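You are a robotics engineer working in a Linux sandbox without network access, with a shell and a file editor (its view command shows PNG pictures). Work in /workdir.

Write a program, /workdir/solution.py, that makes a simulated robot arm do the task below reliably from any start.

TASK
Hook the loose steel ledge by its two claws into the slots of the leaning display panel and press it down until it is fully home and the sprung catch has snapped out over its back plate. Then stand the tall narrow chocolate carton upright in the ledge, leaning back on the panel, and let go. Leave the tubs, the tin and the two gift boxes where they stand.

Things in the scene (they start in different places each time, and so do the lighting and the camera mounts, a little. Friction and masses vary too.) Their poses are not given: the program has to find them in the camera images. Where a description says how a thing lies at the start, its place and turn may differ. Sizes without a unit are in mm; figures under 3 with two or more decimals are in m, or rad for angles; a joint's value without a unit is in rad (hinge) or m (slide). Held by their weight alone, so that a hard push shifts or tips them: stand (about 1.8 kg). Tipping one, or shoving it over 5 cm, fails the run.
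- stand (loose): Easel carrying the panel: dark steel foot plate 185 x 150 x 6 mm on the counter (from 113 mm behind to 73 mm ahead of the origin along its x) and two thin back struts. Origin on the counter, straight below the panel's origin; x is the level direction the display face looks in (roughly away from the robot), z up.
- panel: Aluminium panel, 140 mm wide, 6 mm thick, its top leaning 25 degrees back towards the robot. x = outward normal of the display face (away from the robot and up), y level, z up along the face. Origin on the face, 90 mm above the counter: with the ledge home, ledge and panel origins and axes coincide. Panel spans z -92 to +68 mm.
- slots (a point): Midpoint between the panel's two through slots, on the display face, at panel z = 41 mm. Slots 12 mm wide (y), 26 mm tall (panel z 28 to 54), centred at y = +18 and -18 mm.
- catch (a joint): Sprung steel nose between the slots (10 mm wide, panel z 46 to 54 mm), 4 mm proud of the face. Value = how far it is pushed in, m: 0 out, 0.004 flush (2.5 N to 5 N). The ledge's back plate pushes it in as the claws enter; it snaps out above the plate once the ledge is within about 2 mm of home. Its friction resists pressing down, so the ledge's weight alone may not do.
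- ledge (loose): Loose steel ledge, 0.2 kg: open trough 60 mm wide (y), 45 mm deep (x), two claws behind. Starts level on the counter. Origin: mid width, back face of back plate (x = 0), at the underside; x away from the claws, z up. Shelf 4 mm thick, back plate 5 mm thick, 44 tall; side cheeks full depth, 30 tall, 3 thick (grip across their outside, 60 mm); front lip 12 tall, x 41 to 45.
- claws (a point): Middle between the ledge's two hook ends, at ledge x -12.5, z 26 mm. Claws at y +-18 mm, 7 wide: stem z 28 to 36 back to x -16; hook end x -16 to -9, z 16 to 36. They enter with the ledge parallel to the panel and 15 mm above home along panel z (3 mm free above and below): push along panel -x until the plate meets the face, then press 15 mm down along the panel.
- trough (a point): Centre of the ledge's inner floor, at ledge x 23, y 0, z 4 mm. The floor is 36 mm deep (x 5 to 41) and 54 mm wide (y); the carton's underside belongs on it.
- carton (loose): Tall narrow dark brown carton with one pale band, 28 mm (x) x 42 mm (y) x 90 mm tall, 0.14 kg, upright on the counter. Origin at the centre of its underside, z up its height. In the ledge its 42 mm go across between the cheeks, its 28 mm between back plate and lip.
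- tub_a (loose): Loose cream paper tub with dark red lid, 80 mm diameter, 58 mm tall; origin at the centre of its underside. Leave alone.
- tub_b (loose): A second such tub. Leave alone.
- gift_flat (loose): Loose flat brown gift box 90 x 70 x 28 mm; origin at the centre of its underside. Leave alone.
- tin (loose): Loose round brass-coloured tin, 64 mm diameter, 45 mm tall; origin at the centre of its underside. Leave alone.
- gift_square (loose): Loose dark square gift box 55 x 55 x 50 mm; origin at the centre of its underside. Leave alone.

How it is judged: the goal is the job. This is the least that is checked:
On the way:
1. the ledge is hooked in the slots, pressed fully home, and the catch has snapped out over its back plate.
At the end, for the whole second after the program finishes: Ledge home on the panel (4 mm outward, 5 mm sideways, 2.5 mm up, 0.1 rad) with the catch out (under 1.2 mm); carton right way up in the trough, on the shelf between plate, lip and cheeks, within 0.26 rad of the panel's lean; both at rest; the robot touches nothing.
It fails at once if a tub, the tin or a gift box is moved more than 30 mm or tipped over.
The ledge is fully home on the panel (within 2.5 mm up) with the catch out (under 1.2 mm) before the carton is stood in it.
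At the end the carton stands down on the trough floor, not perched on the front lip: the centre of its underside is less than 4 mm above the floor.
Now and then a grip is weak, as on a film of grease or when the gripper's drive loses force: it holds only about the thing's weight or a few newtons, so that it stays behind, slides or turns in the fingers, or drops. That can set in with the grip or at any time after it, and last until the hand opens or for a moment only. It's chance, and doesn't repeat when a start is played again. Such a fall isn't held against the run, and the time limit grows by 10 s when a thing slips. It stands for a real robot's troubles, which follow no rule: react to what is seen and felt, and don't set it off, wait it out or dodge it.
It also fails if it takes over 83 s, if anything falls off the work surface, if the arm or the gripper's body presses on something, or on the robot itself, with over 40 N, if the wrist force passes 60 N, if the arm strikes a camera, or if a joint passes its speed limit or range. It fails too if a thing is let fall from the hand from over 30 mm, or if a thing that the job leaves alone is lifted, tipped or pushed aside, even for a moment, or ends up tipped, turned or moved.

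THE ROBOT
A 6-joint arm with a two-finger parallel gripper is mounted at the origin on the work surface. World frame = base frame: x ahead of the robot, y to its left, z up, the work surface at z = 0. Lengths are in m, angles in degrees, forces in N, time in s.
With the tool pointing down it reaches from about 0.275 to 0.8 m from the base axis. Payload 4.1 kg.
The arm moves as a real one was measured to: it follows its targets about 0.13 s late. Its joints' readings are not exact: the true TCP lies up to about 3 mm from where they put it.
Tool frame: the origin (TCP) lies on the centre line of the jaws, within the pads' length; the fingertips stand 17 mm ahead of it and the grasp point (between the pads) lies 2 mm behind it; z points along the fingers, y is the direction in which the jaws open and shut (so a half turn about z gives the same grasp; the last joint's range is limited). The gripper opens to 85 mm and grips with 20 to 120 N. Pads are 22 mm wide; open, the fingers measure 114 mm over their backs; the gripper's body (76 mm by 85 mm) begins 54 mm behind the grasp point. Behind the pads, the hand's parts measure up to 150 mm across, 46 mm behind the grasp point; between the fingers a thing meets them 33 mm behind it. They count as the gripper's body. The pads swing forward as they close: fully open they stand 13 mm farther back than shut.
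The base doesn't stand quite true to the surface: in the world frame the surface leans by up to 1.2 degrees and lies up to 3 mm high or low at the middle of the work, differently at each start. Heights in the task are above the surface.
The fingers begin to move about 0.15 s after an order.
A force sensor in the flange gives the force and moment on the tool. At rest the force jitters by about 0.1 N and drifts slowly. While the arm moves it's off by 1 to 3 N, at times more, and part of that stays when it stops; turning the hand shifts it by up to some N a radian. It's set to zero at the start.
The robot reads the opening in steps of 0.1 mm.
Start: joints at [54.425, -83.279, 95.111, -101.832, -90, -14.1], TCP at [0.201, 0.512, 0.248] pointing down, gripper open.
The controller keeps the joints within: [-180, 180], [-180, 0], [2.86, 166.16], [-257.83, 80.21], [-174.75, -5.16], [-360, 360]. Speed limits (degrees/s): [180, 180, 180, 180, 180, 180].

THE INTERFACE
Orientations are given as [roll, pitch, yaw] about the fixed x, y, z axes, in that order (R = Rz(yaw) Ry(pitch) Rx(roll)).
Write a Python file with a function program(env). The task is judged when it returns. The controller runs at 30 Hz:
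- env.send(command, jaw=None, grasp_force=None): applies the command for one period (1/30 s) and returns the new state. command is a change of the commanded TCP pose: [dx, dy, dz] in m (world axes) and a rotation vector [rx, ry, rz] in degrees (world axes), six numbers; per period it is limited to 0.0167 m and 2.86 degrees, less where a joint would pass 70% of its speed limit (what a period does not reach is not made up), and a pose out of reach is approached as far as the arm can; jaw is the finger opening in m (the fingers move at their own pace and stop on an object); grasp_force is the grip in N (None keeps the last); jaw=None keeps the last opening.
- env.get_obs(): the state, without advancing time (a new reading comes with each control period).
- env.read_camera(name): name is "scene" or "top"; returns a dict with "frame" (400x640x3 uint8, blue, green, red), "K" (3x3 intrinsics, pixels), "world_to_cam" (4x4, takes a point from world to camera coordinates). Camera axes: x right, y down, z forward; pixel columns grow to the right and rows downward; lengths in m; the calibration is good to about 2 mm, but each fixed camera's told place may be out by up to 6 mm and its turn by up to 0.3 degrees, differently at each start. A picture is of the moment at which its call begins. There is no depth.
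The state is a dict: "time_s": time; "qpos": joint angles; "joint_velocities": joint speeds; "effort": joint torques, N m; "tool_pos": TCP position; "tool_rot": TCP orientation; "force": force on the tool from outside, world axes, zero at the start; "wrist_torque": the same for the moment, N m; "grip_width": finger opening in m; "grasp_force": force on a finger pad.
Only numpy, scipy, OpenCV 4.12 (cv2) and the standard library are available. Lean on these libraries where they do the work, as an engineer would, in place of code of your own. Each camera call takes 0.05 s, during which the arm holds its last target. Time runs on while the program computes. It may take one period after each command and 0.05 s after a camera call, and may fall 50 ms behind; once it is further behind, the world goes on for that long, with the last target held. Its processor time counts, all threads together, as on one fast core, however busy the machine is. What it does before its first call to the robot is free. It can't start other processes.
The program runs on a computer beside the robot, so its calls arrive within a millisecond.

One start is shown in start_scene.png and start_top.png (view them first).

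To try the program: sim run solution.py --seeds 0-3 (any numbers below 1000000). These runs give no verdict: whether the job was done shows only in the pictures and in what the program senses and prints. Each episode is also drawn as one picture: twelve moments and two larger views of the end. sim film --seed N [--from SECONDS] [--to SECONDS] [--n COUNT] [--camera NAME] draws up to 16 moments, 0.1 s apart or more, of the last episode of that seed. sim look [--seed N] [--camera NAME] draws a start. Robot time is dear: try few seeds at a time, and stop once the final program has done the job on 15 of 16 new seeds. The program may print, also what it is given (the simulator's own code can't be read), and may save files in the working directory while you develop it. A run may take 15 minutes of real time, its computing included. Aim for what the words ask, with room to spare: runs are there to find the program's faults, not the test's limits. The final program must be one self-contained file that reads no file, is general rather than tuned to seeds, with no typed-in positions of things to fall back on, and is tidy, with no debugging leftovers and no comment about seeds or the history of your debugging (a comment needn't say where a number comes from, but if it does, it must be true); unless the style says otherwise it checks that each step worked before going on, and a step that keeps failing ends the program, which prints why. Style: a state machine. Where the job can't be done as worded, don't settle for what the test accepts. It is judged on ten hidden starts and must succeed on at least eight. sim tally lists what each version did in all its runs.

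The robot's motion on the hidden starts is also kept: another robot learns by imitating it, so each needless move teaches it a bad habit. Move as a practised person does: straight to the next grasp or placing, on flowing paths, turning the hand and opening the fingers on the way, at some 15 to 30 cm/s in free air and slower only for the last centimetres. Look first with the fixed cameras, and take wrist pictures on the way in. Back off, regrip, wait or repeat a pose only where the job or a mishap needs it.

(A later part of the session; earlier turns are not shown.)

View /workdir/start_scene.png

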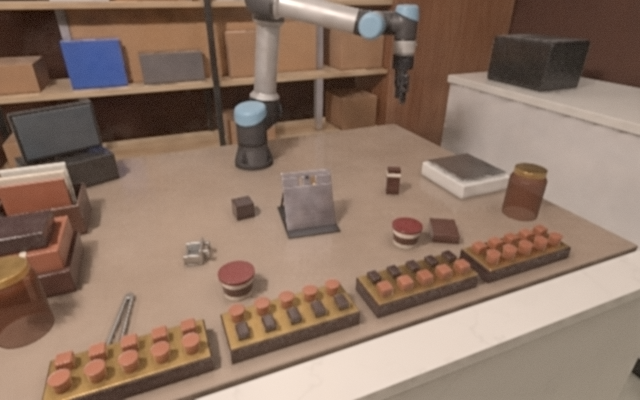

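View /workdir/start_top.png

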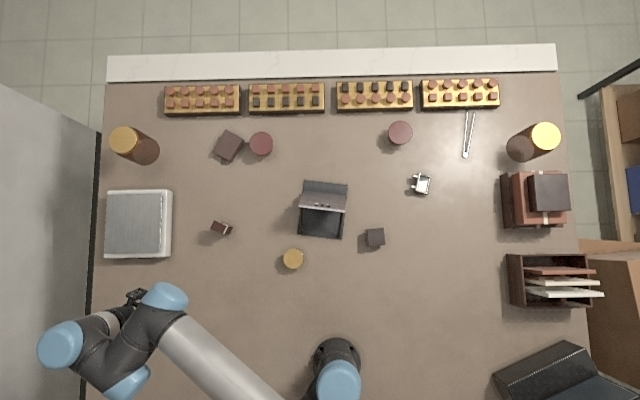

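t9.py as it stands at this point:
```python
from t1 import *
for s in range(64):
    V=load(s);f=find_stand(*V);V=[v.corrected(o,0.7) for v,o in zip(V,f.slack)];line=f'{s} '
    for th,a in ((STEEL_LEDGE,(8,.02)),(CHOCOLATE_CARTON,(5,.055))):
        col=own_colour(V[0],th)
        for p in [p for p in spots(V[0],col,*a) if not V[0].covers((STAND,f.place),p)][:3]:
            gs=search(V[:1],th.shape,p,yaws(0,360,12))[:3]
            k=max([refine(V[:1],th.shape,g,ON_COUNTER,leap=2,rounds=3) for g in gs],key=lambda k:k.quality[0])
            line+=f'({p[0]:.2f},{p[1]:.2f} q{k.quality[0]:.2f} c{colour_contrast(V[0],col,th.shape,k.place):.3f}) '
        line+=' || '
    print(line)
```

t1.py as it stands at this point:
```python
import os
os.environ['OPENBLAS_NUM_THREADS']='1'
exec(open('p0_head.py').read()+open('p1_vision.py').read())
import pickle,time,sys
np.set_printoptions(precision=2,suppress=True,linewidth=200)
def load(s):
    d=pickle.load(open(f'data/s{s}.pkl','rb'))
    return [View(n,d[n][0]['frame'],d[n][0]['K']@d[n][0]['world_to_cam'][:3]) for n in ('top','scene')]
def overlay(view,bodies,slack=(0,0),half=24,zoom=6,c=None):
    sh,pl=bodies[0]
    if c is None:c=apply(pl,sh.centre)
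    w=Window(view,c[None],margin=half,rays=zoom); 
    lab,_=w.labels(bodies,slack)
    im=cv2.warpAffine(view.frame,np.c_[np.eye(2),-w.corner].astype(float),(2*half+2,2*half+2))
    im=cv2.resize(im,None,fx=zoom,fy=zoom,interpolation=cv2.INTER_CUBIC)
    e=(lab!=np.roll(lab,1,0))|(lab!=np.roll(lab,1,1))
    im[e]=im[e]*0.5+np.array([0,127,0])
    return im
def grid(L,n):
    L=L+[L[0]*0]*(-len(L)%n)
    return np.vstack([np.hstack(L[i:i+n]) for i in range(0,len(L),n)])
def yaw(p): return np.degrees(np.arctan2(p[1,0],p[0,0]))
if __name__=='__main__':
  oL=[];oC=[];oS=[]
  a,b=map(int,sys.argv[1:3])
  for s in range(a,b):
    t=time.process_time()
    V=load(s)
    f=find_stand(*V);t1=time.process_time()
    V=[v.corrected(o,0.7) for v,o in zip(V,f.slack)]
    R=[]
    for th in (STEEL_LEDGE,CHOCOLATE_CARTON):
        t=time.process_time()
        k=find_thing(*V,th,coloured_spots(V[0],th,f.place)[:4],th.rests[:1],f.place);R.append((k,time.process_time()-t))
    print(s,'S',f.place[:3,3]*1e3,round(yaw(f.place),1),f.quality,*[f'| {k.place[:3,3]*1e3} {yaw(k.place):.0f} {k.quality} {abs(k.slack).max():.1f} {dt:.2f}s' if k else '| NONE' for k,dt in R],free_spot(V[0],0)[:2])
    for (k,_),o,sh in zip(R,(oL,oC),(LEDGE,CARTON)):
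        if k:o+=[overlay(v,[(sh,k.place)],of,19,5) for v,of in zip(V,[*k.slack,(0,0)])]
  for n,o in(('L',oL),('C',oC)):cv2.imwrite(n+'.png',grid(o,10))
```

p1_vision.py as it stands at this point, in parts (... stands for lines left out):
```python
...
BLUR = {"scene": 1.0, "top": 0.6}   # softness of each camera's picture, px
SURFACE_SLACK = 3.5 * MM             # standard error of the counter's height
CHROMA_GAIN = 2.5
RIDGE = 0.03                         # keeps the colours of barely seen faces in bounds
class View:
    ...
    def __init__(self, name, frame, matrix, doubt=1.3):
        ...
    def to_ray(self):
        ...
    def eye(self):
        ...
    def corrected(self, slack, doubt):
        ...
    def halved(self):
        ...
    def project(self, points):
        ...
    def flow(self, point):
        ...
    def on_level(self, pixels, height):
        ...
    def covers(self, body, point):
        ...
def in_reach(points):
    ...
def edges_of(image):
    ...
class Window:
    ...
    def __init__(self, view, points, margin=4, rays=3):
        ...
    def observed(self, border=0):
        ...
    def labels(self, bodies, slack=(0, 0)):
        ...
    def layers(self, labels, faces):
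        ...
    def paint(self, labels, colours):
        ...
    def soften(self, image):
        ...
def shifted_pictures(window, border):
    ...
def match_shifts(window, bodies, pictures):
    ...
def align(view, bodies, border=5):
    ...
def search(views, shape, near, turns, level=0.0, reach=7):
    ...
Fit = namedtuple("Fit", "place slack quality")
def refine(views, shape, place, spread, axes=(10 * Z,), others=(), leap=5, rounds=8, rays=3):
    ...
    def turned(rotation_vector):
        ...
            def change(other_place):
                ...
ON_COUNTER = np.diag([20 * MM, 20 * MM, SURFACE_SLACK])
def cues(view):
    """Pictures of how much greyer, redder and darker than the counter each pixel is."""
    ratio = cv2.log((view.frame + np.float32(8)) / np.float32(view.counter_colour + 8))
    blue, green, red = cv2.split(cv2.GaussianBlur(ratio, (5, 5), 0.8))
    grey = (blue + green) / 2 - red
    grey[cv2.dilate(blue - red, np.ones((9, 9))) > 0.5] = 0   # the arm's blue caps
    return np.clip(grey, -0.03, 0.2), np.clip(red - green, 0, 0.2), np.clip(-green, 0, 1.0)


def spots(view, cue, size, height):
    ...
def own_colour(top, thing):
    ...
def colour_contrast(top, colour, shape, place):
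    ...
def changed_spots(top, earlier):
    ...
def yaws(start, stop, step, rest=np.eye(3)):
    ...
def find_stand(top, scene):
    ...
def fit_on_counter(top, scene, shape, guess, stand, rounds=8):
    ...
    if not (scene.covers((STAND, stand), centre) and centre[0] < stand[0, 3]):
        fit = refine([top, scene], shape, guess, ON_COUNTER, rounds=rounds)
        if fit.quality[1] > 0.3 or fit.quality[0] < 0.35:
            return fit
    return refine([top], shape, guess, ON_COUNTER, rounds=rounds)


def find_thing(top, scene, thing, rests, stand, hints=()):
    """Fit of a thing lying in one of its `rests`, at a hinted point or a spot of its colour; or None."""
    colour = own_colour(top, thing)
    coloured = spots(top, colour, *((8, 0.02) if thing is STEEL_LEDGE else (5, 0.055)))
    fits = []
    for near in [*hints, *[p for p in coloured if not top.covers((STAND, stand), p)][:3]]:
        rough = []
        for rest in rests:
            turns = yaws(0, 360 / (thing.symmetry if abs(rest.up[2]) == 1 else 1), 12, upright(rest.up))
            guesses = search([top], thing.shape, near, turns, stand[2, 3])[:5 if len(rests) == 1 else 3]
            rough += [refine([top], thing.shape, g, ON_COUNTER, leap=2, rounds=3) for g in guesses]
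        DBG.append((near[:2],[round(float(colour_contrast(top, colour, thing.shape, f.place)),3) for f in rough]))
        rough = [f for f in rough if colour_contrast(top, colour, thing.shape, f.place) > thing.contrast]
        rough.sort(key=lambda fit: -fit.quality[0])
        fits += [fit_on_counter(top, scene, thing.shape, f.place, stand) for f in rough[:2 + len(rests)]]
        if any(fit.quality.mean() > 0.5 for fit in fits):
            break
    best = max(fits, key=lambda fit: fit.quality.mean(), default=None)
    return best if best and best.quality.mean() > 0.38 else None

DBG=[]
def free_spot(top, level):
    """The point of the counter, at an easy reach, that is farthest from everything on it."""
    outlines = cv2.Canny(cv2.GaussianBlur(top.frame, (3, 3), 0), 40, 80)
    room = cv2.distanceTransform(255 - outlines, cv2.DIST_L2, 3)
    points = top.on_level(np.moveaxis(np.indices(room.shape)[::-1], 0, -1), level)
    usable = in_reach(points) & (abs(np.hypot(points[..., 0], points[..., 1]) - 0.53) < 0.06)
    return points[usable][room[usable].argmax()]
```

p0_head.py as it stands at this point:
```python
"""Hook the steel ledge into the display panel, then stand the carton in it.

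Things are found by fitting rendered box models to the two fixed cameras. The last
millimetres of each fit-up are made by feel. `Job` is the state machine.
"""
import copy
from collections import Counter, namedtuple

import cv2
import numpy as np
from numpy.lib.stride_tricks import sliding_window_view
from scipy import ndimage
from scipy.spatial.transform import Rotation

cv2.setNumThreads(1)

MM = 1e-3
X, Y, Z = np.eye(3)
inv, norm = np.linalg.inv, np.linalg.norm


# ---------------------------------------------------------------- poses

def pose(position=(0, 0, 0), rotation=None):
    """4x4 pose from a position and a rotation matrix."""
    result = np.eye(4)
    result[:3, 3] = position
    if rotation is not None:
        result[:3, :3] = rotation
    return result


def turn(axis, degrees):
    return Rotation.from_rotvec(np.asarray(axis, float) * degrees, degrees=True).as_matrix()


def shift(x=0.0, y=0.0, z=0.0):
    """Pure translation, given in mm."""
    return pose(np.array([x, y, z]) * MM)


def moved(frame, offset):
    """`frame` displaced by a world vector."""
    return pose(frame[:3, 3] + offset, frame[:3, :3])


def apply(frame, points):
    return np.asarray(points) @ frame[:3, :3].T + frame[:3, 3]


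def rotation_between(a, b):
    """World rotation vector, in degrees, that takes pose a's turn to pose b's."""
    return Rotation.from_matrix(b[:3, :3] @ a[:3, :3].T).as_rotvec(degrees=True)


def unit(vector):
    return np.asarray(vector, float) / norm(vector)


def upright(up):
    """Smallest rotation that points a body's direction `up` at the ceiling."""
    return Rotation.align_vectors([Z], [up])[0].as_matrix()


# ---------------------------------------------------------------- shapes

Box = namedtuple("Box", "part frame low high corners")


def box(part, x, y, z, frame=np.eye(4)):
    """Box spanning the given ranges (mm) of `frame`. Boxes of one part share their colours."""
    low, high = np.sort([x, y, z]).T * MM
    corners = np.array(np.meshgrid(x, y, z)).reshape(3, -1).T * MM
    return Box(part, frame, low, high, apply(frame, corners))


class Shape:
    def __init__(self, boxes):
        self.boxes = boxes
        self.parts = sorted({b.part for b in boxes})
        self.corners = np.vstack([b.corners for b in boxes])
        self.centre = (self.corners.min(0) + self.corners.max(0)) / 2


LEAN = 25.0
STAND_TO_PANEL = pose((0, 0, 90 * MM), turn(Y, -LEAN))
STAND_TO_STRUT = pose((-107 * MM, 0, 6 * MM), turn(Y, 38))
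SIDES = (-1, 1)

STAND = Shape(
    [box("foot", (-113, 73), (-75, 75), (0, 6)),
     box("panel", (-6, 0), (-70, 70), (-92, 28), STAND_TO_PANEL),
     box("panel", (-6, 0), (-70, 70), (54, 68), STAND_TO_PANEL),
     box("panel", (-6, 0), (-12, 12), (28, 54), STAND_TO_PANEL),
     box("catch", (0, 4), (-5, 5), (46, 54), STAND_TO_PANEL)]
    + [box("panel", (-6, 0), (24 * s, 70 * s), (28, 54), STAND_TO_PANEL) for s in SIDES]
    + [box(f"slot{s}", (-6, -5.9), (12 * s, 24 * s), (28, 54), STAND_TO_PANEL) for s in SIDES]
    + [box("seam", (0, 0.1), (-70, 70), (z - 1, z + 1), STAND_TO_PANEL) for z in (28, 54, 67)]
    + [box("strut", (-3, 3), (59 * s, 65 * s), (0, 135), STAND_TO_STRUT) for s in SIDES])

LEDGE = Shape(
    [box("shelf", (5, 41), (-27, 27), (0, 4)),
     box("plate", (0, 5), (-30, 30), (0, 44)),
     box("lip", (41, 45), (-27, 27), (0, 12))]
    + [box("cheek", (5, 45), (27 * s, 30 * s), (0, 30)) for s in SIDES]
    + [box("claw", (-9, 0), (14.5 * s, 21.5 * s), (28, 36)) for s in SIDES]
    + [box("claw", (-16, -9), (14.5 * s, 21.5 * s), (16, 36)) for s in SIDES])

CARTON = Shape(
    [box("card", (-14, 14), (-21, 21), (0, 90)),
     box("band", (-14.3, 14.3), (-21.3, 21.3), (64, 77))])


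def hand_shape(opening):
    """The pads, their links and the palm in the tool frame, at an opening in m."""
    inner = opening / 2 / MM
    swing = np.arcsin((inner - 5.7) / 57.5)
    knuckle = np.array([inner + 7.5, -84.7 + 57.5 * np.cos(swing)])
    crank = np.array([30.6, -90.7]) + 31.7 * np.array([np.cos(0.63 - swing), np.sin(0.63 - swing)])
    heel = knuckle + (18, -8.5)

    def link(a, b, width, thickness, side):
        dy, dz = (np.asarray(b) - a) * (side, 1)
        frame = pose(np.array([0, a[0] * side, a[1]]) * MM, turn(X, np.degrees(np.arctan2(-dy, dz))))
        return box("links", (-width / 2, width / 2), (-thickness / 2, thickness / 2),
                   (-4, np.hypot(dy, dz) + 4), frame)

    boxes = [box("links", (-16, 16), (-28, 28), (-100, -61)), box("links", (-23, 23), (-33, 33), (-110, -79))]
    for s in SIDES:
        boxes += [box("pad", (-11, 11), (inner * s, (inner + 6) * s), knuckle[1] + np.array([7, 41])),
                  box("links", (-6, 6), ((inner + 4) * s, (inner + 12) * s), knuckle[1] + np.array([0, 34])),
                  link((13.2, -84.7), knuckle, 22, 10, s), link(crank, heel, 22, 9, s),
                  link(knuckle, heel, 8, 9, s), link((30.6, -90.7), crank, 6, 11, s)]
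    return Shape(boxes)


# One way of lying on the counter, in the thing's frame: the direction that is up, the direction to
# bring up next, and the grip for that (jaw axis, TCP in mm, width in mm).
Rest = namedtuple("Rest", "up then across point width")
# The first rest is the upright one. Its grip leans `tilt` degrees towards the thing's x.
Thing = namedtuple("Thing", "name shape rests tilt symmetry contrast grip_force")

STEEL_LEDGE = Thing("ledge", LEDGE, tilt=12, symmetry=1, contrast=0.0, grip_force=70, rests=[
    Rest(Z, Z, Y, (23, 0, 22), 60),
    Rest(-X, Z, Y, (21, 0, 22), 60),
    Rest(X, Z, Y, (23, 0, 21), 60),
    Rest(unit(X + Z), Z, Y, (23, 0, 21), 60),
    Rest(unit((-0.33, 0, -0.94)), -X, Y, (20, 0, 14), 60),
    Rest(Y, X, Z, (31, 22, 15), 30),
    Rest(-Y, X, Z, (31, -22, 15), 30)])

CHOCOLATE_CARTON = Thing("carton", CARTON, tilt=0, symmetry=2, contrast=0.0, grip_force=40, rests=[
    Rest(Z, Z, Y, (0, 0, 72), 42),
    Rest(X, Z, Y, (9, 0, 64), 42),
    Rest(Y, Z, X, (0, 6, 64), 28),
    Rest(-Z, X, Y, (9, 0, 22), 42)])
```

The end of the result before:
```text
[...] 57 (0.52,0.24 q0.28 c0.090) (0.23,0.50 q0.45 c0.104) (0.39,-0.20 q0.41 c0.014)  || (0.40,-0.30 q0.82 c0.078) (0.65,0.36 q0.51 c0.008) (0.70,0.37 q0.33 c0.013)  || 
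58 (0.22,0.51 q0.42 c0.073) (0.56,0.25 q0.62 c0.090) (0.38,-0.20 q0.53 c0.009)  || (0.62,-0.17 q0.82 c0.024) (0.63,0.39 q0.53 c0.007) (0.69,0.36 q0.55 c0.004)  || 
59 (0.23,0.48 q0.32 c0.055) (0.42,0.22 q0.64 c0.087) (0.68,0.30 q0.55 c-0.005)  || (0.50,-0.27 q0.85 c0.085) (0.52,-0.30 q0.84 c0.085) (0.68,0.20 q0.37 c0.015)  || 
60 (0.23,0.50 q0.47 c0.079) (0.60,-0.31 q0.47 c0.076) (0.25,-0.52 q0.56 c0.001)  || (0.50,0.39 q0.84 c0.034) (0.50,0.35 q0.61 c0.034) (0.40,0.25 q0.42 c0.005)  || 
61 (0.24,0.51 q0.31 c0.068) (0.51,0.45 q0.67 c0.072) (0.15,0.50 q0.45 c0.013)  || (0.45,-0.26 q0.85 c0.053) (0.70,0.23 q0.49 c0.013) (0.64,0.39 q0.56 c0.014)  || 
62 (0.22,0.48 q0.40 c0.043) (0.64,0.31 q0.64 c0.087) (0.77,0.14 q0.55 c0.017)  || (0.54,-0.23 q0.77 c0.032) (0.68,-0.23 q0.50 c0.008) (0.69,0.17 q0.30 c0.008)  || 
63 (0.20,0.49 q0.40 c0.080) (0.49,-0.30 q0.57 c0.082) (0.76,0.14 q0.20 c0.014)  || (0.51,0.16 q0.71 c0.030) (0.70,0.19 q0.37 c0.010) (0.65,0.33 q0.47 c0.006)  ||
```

```bash
cd /workdir; python3 - <<'E'
s=open('p1_vision.py').read()
a=s.index('def find_thing');b=s.index('def free_spot')
s=s[:a]+'''def find_thing(top, scene, thing, rests, stand, hints=()):
    """Fit of a thing lying in one of its `rests`, at a hinted point or a spot of its colour; or None."""
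    colour = own_colour(top, thing)
    coloured = spots(top, colour, *((8, 0.02) if thing is STEEL_LEDGE else (5, 0.055)))

    def merit(fit):
        likeness = colour_contrast(top, colour, thing.shape, fit.place) / thing.contrast
        return fit.quality.mean() * min(likeness, 1)

    best, best_merit = None, 0.35
    for near in [*hints, *[p for p in coloured if not top.covers((STAND, stand), p)][:4]]:
        rough = []
        for rest in rests:
            turns = yaws(0, 360 / (thing.symmetry if abs(rest.up[2]) == 1 else 1), 12, upright(rest.up))
            guesses = search([top], thing.shape, near, turns, stand[2, 3])[:6 if len(rests) == 1 else 3]
            rough += [refine([top], thing.shape, g, ON_COUNTER, leap=2, rounds=3) for g in guesses]
        for guess in sorted(rough, key=merit, reverse=True)[:2 + len(rests)]:
            fit = fit_on_counter(top, scene, thing.shape, guess.place, stand)
            if merit(fit) > best_merit:
                best, best_merit = fit, merit(fit)
        if best_merit > 0.52:
            break
    return best


'''+s[b:]
s=s.replace("np.ones((9, 9))) > 0.5]","np.ones((13, 13))) > 0.38]")
open('p1_vision.py','w').write(s)
s=open('p0_head.py').read()
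s=s.replace("symmetry=1, contrast=0.0,","symmetry=1, contrast=0.04,").replace("symmetry=2, contrast=0.0,","symmetry=2, contrast=0.015,")
open('p0_head.py','w').write(s)
E
cat > t9.py <<'E'
from t1 import *
A=[]
for s in range(64):
    v=load(s)[0];r=np.log((v.frame+8.)/(v.counter_colour+8));r=cv2.GaussianBlur(r,(5,5),.8);d=r[...,0]-r[...,2]
    A.append((d[270:320,140:190].max(),np.percentile(d[270:320,140:190],80),d[110:260,190:470].max()))
A=np.array(A);print(A.min(0),A.max(0),np.sort(A[:,2])[-8:],np.sort(A[:,0])[:8])
E
python3 t9.py; python3 t1.py 0 64 | cut -d'|' -f2,3 | cat -n
```

View /workdir/L.png

```text
[0.41 0.34 0.16] [0.53 0.42 0.25] [0.22 0.22 0.22 0.23 0.23 0.23 0.24 0.25] [0.41 0.42 0.42 0.42 0.42 0.42 0.42 0.43]
Traceback (most recent call last):
  File "/workdir/t1.py", line 34, in <module>
    k=find_thing(*V,th,coloured_spots(V[0],th,f.place)[:4],th.rests[:1],f.place);R.append((k,time.process_time()-t))
                       ^^^^^^^^^^^^^^
NameError: name 'coloured_spots' is not defined. Did you mean: 'changed_spots'?
```

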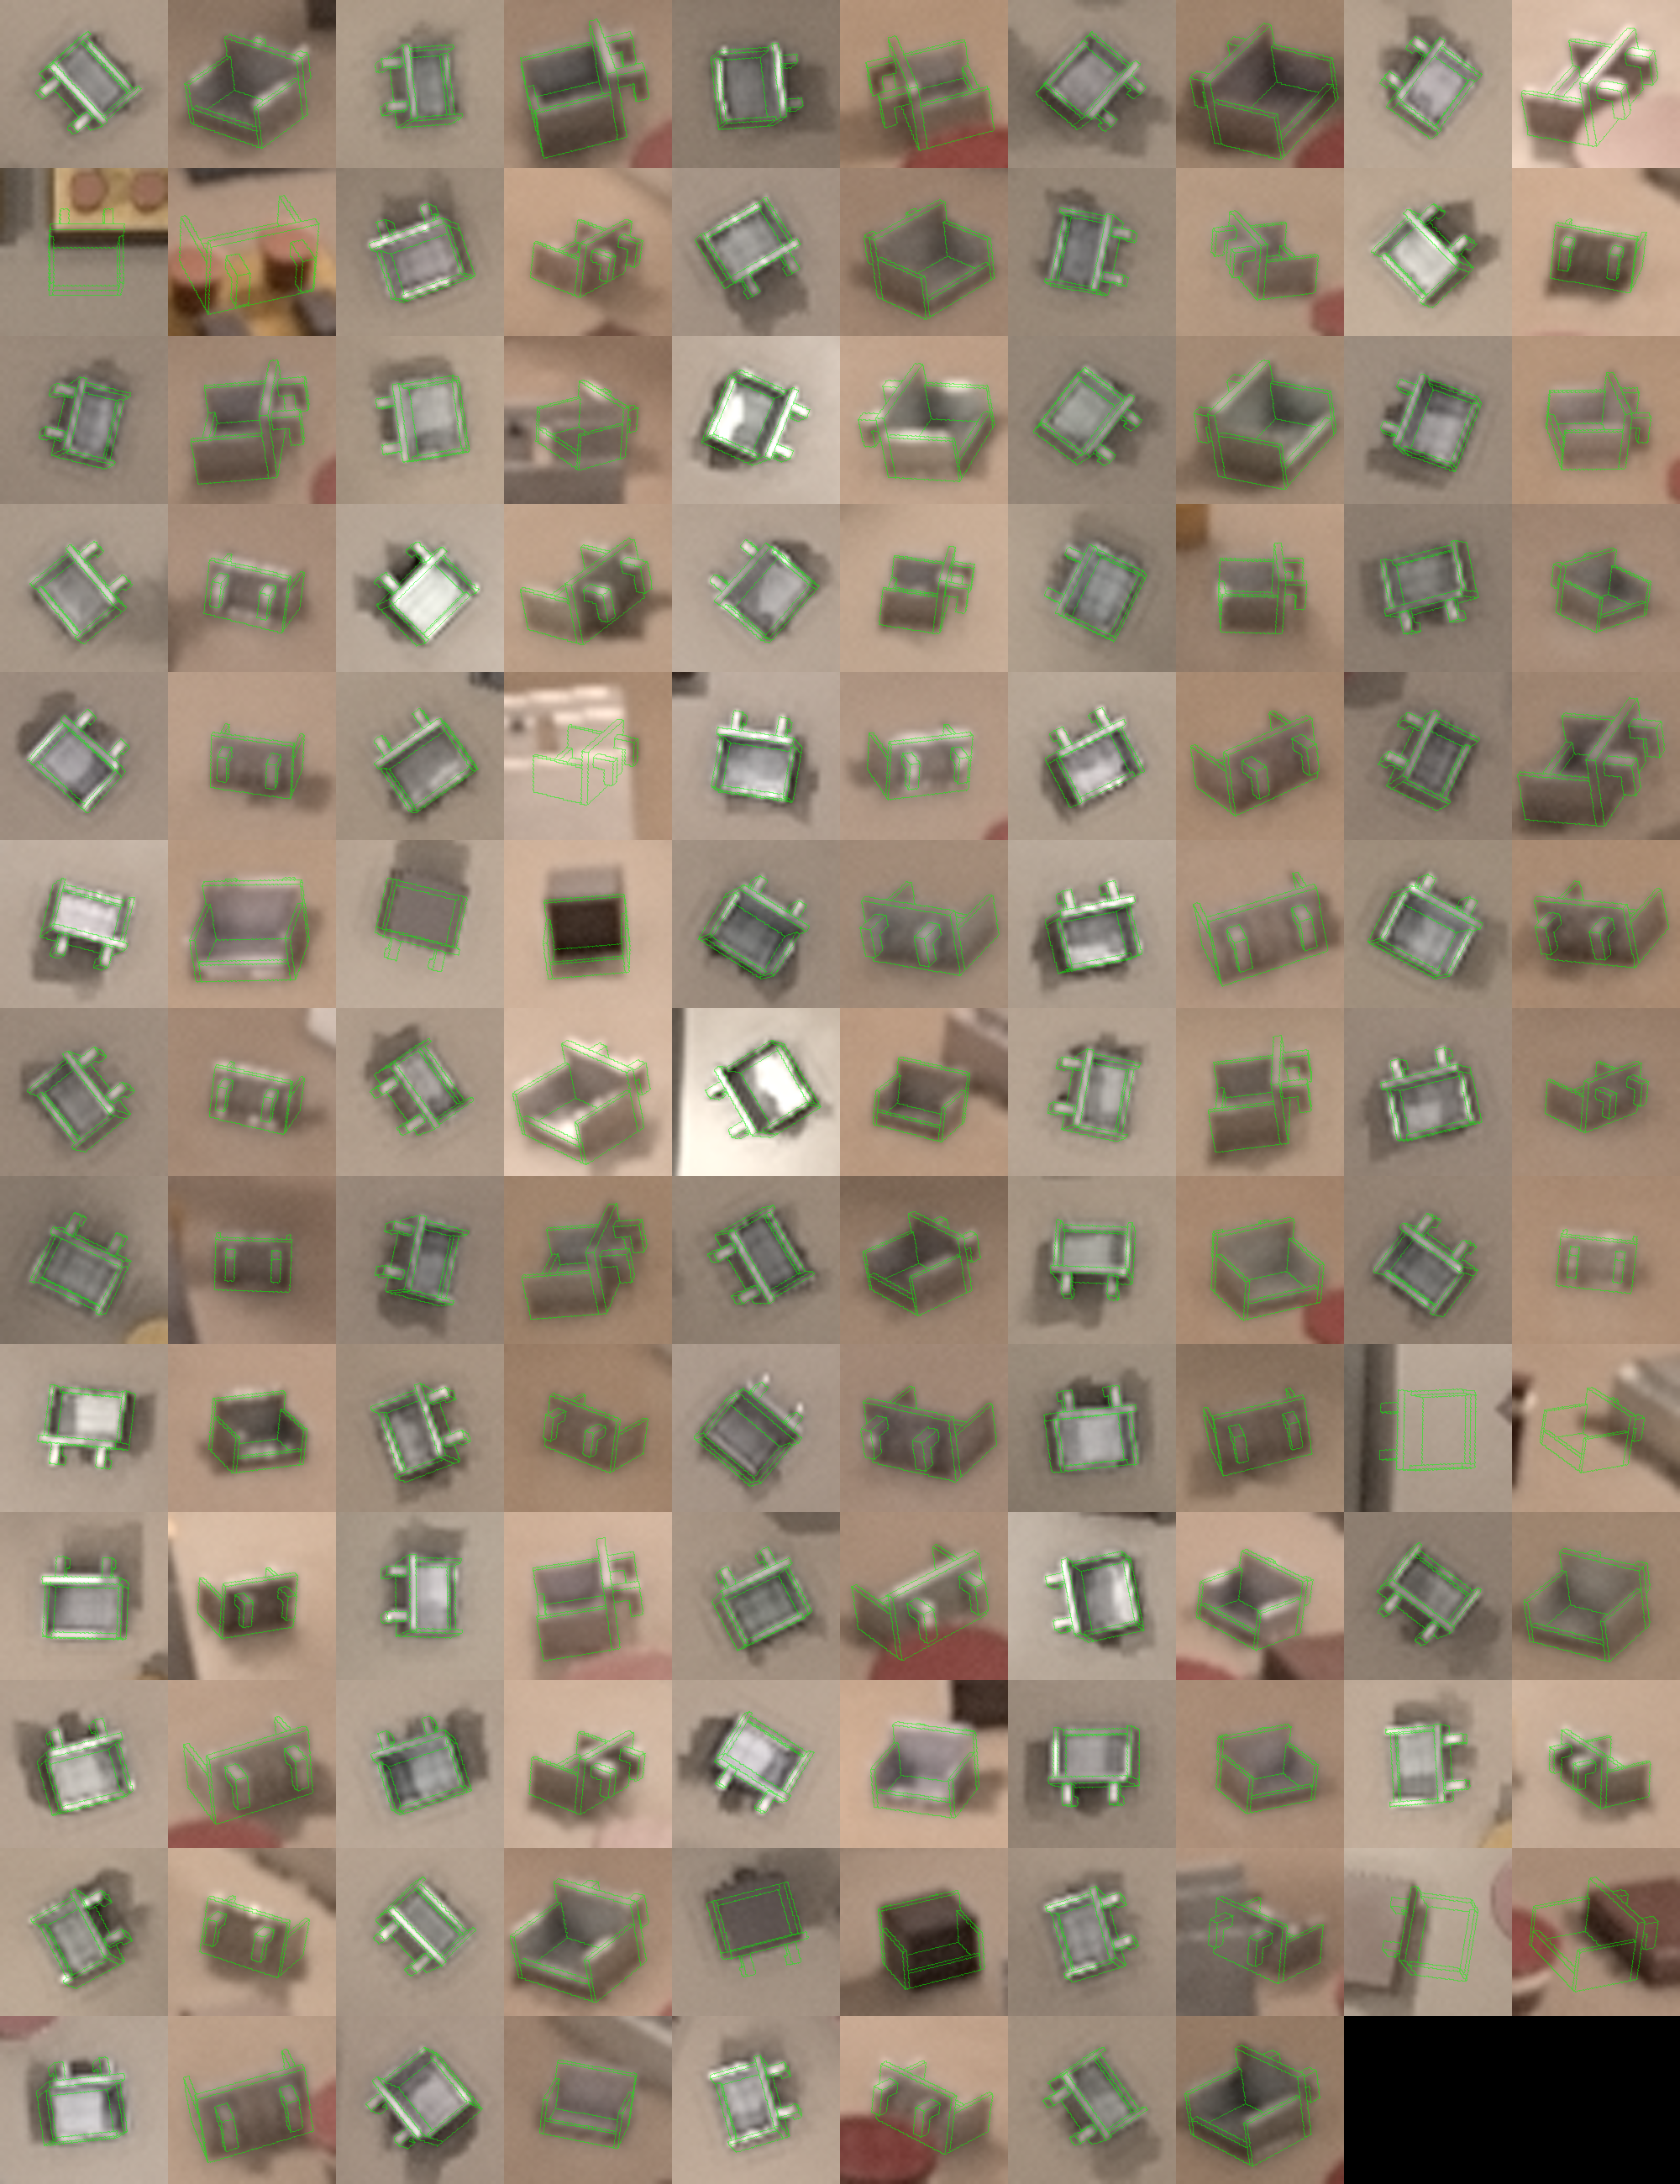

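```bash
cd /workdir; sed -i 's/> 0.38\] = 0/> 0.32] = 0/' p1_vision.py
python3 - <<'E'
s=open('t1.py').read()
s=s.replace("coloured_spots(V[0],th,f.place)[:4],th.rests[:1]","th.rests[:1]")
s=s.replace(",free_spot(V[0],0)[:2])",",clear(V[0],f.place,[k for k,_ in R]))")
s=s.replace("if __name__","""def clear(top,stand,ks):
    g,r,d=cues(top);tubs=[p for p in spots(top,np.clip(r-0.1,0,1),10,0.058)[:2]]
    b=top.frame.astype(np.float32);ye=np.clip((b[...,1]-b[...,0])/100-0.3,0,1);tin=[p for p in spots(top,ye,8,0.045) if p[0]<0.5][:1]
    out=[]
    for k,G,w in zip(ks,(pose((.023,0,.022),turn(Y,12)@turn(X,180)),pose((0,0,.072),turn(X,180))),(.082,.066)):
        if not k: continue
        H=hand_shape(w);rs=np.random.RandomState(0);pts=[]
        for bx in H.boxes: pts.append(apply(bx.frame,bx.low+(bx.high-bx.low)*np.round(rs.rand(200,3)*4)/4))
        P=apply(k.place@G,np.vstack(pts))
        cyl=lambda c,R,h:np.hypot(np.maximum(np.hypot(*(P[:,:2]-c[:2]).T)-R,0),np.maximum(P[:,2]-h,0)).min()
        q=apply(inv(stand@STAND_TO_PANEL),P);ds=norm(q-np.clip(q,[-.006,-.07,-.092],[0,.07,.068]),axis=1).min()
        out+=[min([cyl(c,.04,.058) for c in tubs]+[1]),min([cyl(c,.032,.045) for c in tin]+[1]),ds]
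    return (np.array(out)*1e3).astype(int)
if __name__""")
open('t1.py','w').write(s)
E
python3 t1.py 0 64 | cut -d'|' -f2,3 | nl -v0
```

View /workdir/L.png

```text
     0	 [ 468.68 -230.24    1.43] -49 [0.76 0.65] 0.5 0.15s | [553.45 303.16   7.5 ] 103 [0.74 0.8 ] 0.3 0.18s [159 369 184 100 180 140]
     1	 [ 597.44 -309.22   -4.86] -87 [0.66 0.75] 0.3 0.16s | [516.88 371.58  -1.27] 68 [0.67 0.87] 0.6 0.08s [ 45 479 220 170 238 319]
     2	 [ 584.46 -290.14   -2.16] 95 [0.68 0.51] 0.4 0.18s | [516.38 257.17   3.56] 6 [0.7  0.81] 0.3 0.21s [ 30 416 181 137 140 109]
     3	 [ 604.19 -323.65   -2.34] 49 [0.55 0.51] 0.3 0.14s | [527.59 278.94  -1.12] 84 [0.61 0.88] 0.2 0.08s [430 428  66   5 149 319]
     4	 [ 601.9  -231.69    1.57] -127 [0.55 0.77] 0.6 0.13s | [493.58 260.91   3.75] 56 [0.81 0.9 ] 0.3 0.07s [ 51 360 213 139 164 109]
     5	 [500.75 251.26   1.22] 71 [0.43 0.66] 0.3 0.14s | [ 379.67 -304.93   -4.15] 82 [0.87 0.86] 0.5 0.07s [102 123 169 222 404 312]
     6	 [530.97 406.71   0.78] -159 [0.65 0.67] 0.3 0.12s | [ 604.28 -262.63   -0.89] -1 [0.71 0.84] 0.1 0.07s [205 214 333  84 416  91]
     7	 [ 473.25 -218.29   -1.64] 31 [0.62 0.66] 0.5 0.12s | [558.71 306.07   4.53] 15 [0.7  0.91] 0.3 0.07s [130 320 118 112 216 125]
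     8	 [522.17 275.56  -4.29] 82 [0.67 0.79] 0.1 0.13s | [ 409.24 -320.01   -1.09] 82 [0.72 0.8 ] 0.4 0.08s [ 57 186 164 239 410 308]
     9	 [523.98 369.86   0.72] 134 [0.77 0.64] 0.0 0.16s | [ 404.68 -381.99    4.05] -3 [0.89 0.88] 0.5 0.08s [196 167 206 308 446 347]
    10	 [ 570.25 -272.79   -2.75] -103 [0.62 0.73] 0.2 0.14s | [488.85 259.62   2.62] 17 [0.69 0.84] 0.4 0.08s [ 67 447 227 161 121 157]
    11	 [351.59 275.64  -2.15] -81 [0.56] 0.0 0.10s | [ 500.63 -412.11    0.6 ] 49 [0.87 0.76] 0.3 0.09s [280  66 155 177 480 403]
    12	 [ 502.19 -374.52   -0.96] 66 [0.74 0.57] 0.4 0.13s | [531.5  290.94  -4.19] 23 [0.82 0.68] 0.3 0.07s [135 465 373 149 153 128]
    13	 [ 584.26 -297.19   -2.85] 51 [0.48 0.7 ] 0.3 0.15s | [447.51 255.75   1.75] 52 [0.65 0.88] 0.3 0.06s [ 89 411 132 209  73 192]
    14	 [580.52 260.42  -2.12] -108 [0.59 0.63] 0.3 0.15s | [ 409.16 -218.48    0.37] 33 [0.7  0.93] 0.2 0.08s [ 51 181  94 495 254 213]
    15	 [519.3  236.93  -0.9 ] 132 [0.73 0.61] 0.1 0.15s | [ 376.79 -195.37   -4.96] -1 [0.64 0.93] 0.4 0.08s [174  50 108 461 287 167]
    16	 [ 499.65 -285.08   -0.66] -138 [0.74 0.64] 0.4 0.16s | [556.19 294.54  -1.4 ] 67 [0.85 0.89] 0.0 0.08s [172 443 290 111 183 112]
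    17	 [518.45 324.97  -0.43] -129 [0.45 0.73] 0.5 0.14s | [ 528.38 -296.32   -6.24] 8 [0.86 0.88] 0.4 0.09s [147 162 240 459 391  91]
    18	 [477.3  214.74  -3.19] -114 [0.34 0.76] 0.7 0.15s | [ 468.54 -286.87   -2.49] 91 [0.71 0.89] 0.2 0.08s [391  44 110   4 451 160]
    19	 [385.34 401.43   2.25] 15 [0.71 0.7 ] 0.4 0.16s | [ 489.12 -262.75   -0.  ] 11 [0.64 0.88] 0.4 0.09s [258 211 361 194 330 117]
    20	 [522.99 197.74  -4.07] 138 [0.64 0.64] 0.7 0.19s | [ 421.87 -328.51    2.2 ] 24 [0.75 0.77] 0.7 0.10s [115  66 256 221 366 222]
    21	 [489.2  231.62   2.14] -146 [0.64] 0.0 0.11s | [ 648.73 -235.75    3.6 ] 50 [0.81 0.85] 0.2 0.09s [364  71 118  10 399 210]
    22	 [561.71 243.81  -1.57] 171 [0.79 0.67] 0.2 0.16s | [ 473.36 -300.12    2.42] 53 [0.88 0.9 ] 0.3 0.09s [435  89 146   9 405 276]
    23	 [ 535.97 -265.36    2.24] -153 [0.6  0.72] 0.2 0.15s | [419.1  326.    -0.57] 113 [0.83 0.91] 0.5 0.09s [481 422 295   6  85 269]
    24	 [ 619.08 -341.15   -6.8 ] -116 [0.65 0.68] 0.7 0.14s | [423.98 389.05   0.75] 4 [0.66 0.84] 0.4 0.09s [ 84 540 353 233 151 174]
    25	 [ 512.01 -297.8    -1.28] -17 [0.75 0.56] 0.4 0.15s | [523.79 228.71  -3.67] 83 [0.77 0.94] 0.5 0.07s [468 433  38  97  85 271]
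    26	 [506.22 203.96  -3.05] 172 [0.61 0.48] 0.1 0.15s | [ 566.72 -376.62   -2.51] 89 [0.82 0.85] 0.1 0.07s [206  80 185 149 564 311]
    27	 [ 521.72 -402.59   -4.75] 147 [0.54 0.64] 0.7 0.16s | [574.99 252.6    1.63] 23 [0.74 0.92] 0.1 0.09s [144 466 277  90 234 101]
    28	 [ 572.   -344.09   -0.81] -168 [0.68 0.57] 0.2 0.18s | [477.27 311.88  -0.12] 89 [0.8  0.95] 0.1 0.08s [162 426 298 154 165 124]
    29	 [ 508.56 -404.15    2.42] 150 [0.67 0.71] 0.5 0.16s | [544.95 273.99  -5.48] 54 [0.74 0.88] 0.6 0.09s [154 509 223  80 154 230]
    30	 [469.89 391.02  -6.34] 129 [0.69 0.51] 0.5 0.15s | [ 512.61 -252.12    1.21] 120 [0.67 0.87] 0.4 0.09s [250 179 216 107 403 250]
    31	 [ 494.16 -342.18    0.45] -55 [0.56 0.72] 0.3 0.17s | [629.24 330.59   7.53] 115 [0.82 0.76] 0.5 0.09s [ 83 466 311  14 246 164]
    32	 [425.17 473.93  -0.45] -59 [0.7  0.63] 0.4 0.65s | [ 554.94 -364.58    2.55] 6 [0.85 0.92] 0.4 0.08s [259 250 424   9 450 225]
    33	 [ 524.43 -223.15    0.82] -101 [0.55 0.73] 0.2 0.13s | [621.32 302.16  -1.13] 16 [0.84 0.71] 0.0 0.08s [ 95 360 250  64 298 104]
    34	 [407.34 367.82   0.68] -165 [0.74 0.81] 0.5 0.15s | [ 471.65 -307.52   -0.96] 27 [0.72 0.92] 0.1 0.09s [237  90 311 524 410  97]
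    35	 [379.08 208.44   0.07] 154 [0.52 0.68] 0.2 0.13s | [ 457.92 -247.35   -1.09] -2 [0.74 0.81] 0.1 0.08s [286  13 163 189 342 134]
    36	 [ 459.73 -380.05    0.61] -104 [0.61 0.59] 0.4 0.16s | [452.73 324.36  -0.24] 152 [0.83 0.95] 0.1 0.08s [214 496 268 236 123 312]
    37	 [ 358.45 -247.53    2.9 ] -62 [0.69 0.66] 0.7 0.14s | [543.7  237.33  -4.21] 21 [0.71 0.83] 0.1 0.08s [507 355 308 123 211  17]
    38	 [551.45 226.54  -2.07] -1 [0.66 0.66] 0.4 0.13s | [ 578.78 -372.54    6.54] 103 [0.71 0.89] 0.6 0.08s [ 66 183  56 529 496 311]
    39	 [432.98 371.1   -0.13] 144 [0.67 0.54] 0.2 0.15s | [ 600.86 -337.13   -3.09] 86 [0.65 0.86] 0.3 0.08s [270 108 369 535 519 170]
    40	 [425.59 370.3   -0.23] -6 [0.7 0.7] 0.1 0.14s | [ 454.01 -375.53    1.97] 167 [0.83 0.85] 0.5 0.09s [212 131 256 226 461 237]
    41	 [490.86 369.55  -2.71] 112 [0.65 0.79] 0.9 0.14s | [ 556.74 -275.02    5.75] 168 [0.7  0.94] 0.5 0.08s [175 200 203  87 422 257]
    42	 [ 521.44 -326.92   -2.99] 140 [0.46 0.71] 0.6 0.14s | [500.5  302.71   3.53] 142 [0.79 0.96] 0.3 0.17s [111 395 162 142 140 330]
    43	 [ 416.52 -292.26    1.07] -173 [0.66 0.6 ] 0.2 0.14s | [584.94 234.42   1.59] 51 [0.88 0.87] 0.3 0.07s [229 309 247  45 249 261]
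    44	 [ 623.91 -298.52   -1.75] 74 [0.64 0.49] 0.7 0.11s | [420.78 382.57  -4.28] 138 [0.7  0.89] 0.4 0.08s [  3 434 188 292 155 261]
    45	 [455.7  238.95   3.44] 179 [0.76 0.8 ] 0.2 0.14s | [ 537.19 -215.41    5.01] 148 [0.86 0.79] 0.0 0.09s [243  39 151  12 379 125]
    46	 [ 521.81 -270.14    1.79] -92 [0.71 0.73] 0.2 0.14s | [535.76 179.01  -1.5 ] 156 [0.74 0.86] 0.2 0.08s [ 54 430 140  97  92 179]
    47	 [ 617.6  -208.35   -1.9 ] -155 [0.64 0.64] 0.2 0.17s | [532.35 192.26  -1.24] 171 [0.72 0.9 ] 0.2 0.07s [ 64 336 142  98 123   0]
    48	 [549.52 370.93  -2.56] -76 [0.77 0.64] 0.3 0.13s | [ 551.73 -411.03    2.81] 100 [0.89 0.9 ] 0.3 0.09s [119 160 263 176 537 286]
    49	 [ 476.85 -273.64   -4.15] -40 [0.71 0.61] 0.7 0.15s | [523.9  266.75   3.27] 159 [0.64 0.83] 0.2 0.08s [102 399 293 144 154  35]
    50	 [ 605.02 -233.63   -4.73] -166 [0.57 0.68] 0.5 0.14s | [467.36 418.98   2.61] 127 [0.88 0.88] 0.7 0.08s [ 83 384 129 273 183 351]
    51	 [562.14 341.39  -1.19] -160 [0.51 0.71] 0.2 0.16s | [ 574.83 -403.73    3.81] 38 [0.9  0.88] 0.5 0.09s [109 211 108 142 545 379]
    52	 [ 416.6  -154.96   -1.04] -33 [0.53 0.56] 1.1 0.15s | [536.98 461.62   0.22] 18 [0.88 0.76] 0.3 0.09s [196 239 141 178 315 286]
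    53	 [474.65 325.64   1.26] 0 [0.69 0.66] 0.1 0.14s | [ 555.69 -206.06    2.24] 94 [0.69 0.73] 0.1 0.08s [176 100 262  76 387  48]
    54	 [401.9  232.63   0.5 ] 94 [0.65 0.72] 0.5 0.15s | [ 608.14 -344.41    0.48] 67 [0.82 0.84] 0.5 0.11s [184  45 282 542 507 202]
    55	 [569.73 409.43  -2.37] 120 [0.55 0.57] 0.1 0.17s | [ 520.18 -229.81   -0.86] 37 [0.84 0.78] 0.6 0.08s [215 280 296 112 321 147]
    56	 [ 545.05 -303.56    2.05] -49 [0.82 0.69] 0.2 0.15s | [495.64 321.68  -0.19] 47 [0.82 0.87] 0.2 0.07s [ 65 453 229   6 164 177]
    57	 [524.46 257.46  -1.56] -116 [0.3  0.64] 0.3 0.63s | [ 392.01 -287.88   -0.53] 55 [0.83 0.83] 0.1 0.09s [104 121 249 215 342 236]
    58	 [558.99 234.31  -1.03] 108 [0.69] 0.0 0.15s | [ 611.78 -168.79   -1.49] 117 [0.75 0.74] 0.0 0.11s [ 62 123 149  81 308 140]
    59	 [440.92 226.22   0.42] -149 [0.67 0.49] 1.0 0.13s | [ 510.85 -284.14    6.06] 51 [0.86 0.91] 0.3 0.09s [218  63 102 131 370 234]
    60	 [ 617.91 -309.41   -0.43] -173 [0.46 0.59] 0.5 0.14s | [499.8  377.96   0.68] 17 [0.87 0.9 ] 0.1 0.09s [ 46 456  39 193 136 392]
    61	 [495.15 465.34   0.37] -49 [0.67 0.58] 0.1 0.16s | [ 457.48 -255.17   -2.25] 132 [0.85 0.9 ] 0.2 0.09s [608 255 404   4 329 136]
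    62	 [643.32 283.    -5.43] 106 [0.65 0.59] 0.5 0.16s | [ 532.43 -228.36    0.55] 2 [0.74 0.88] 0.6 0.08s [ 76 225 233 112 361  88]
    63	 [ 483.31 -278.98   -0.55] -57 [0.59 0.66] 0.5 0.16s | [523.58 162.3   -0.56] 112 [0.71 0.87] 0.1 0.08s [ 67 466 216 115 118  30]
```

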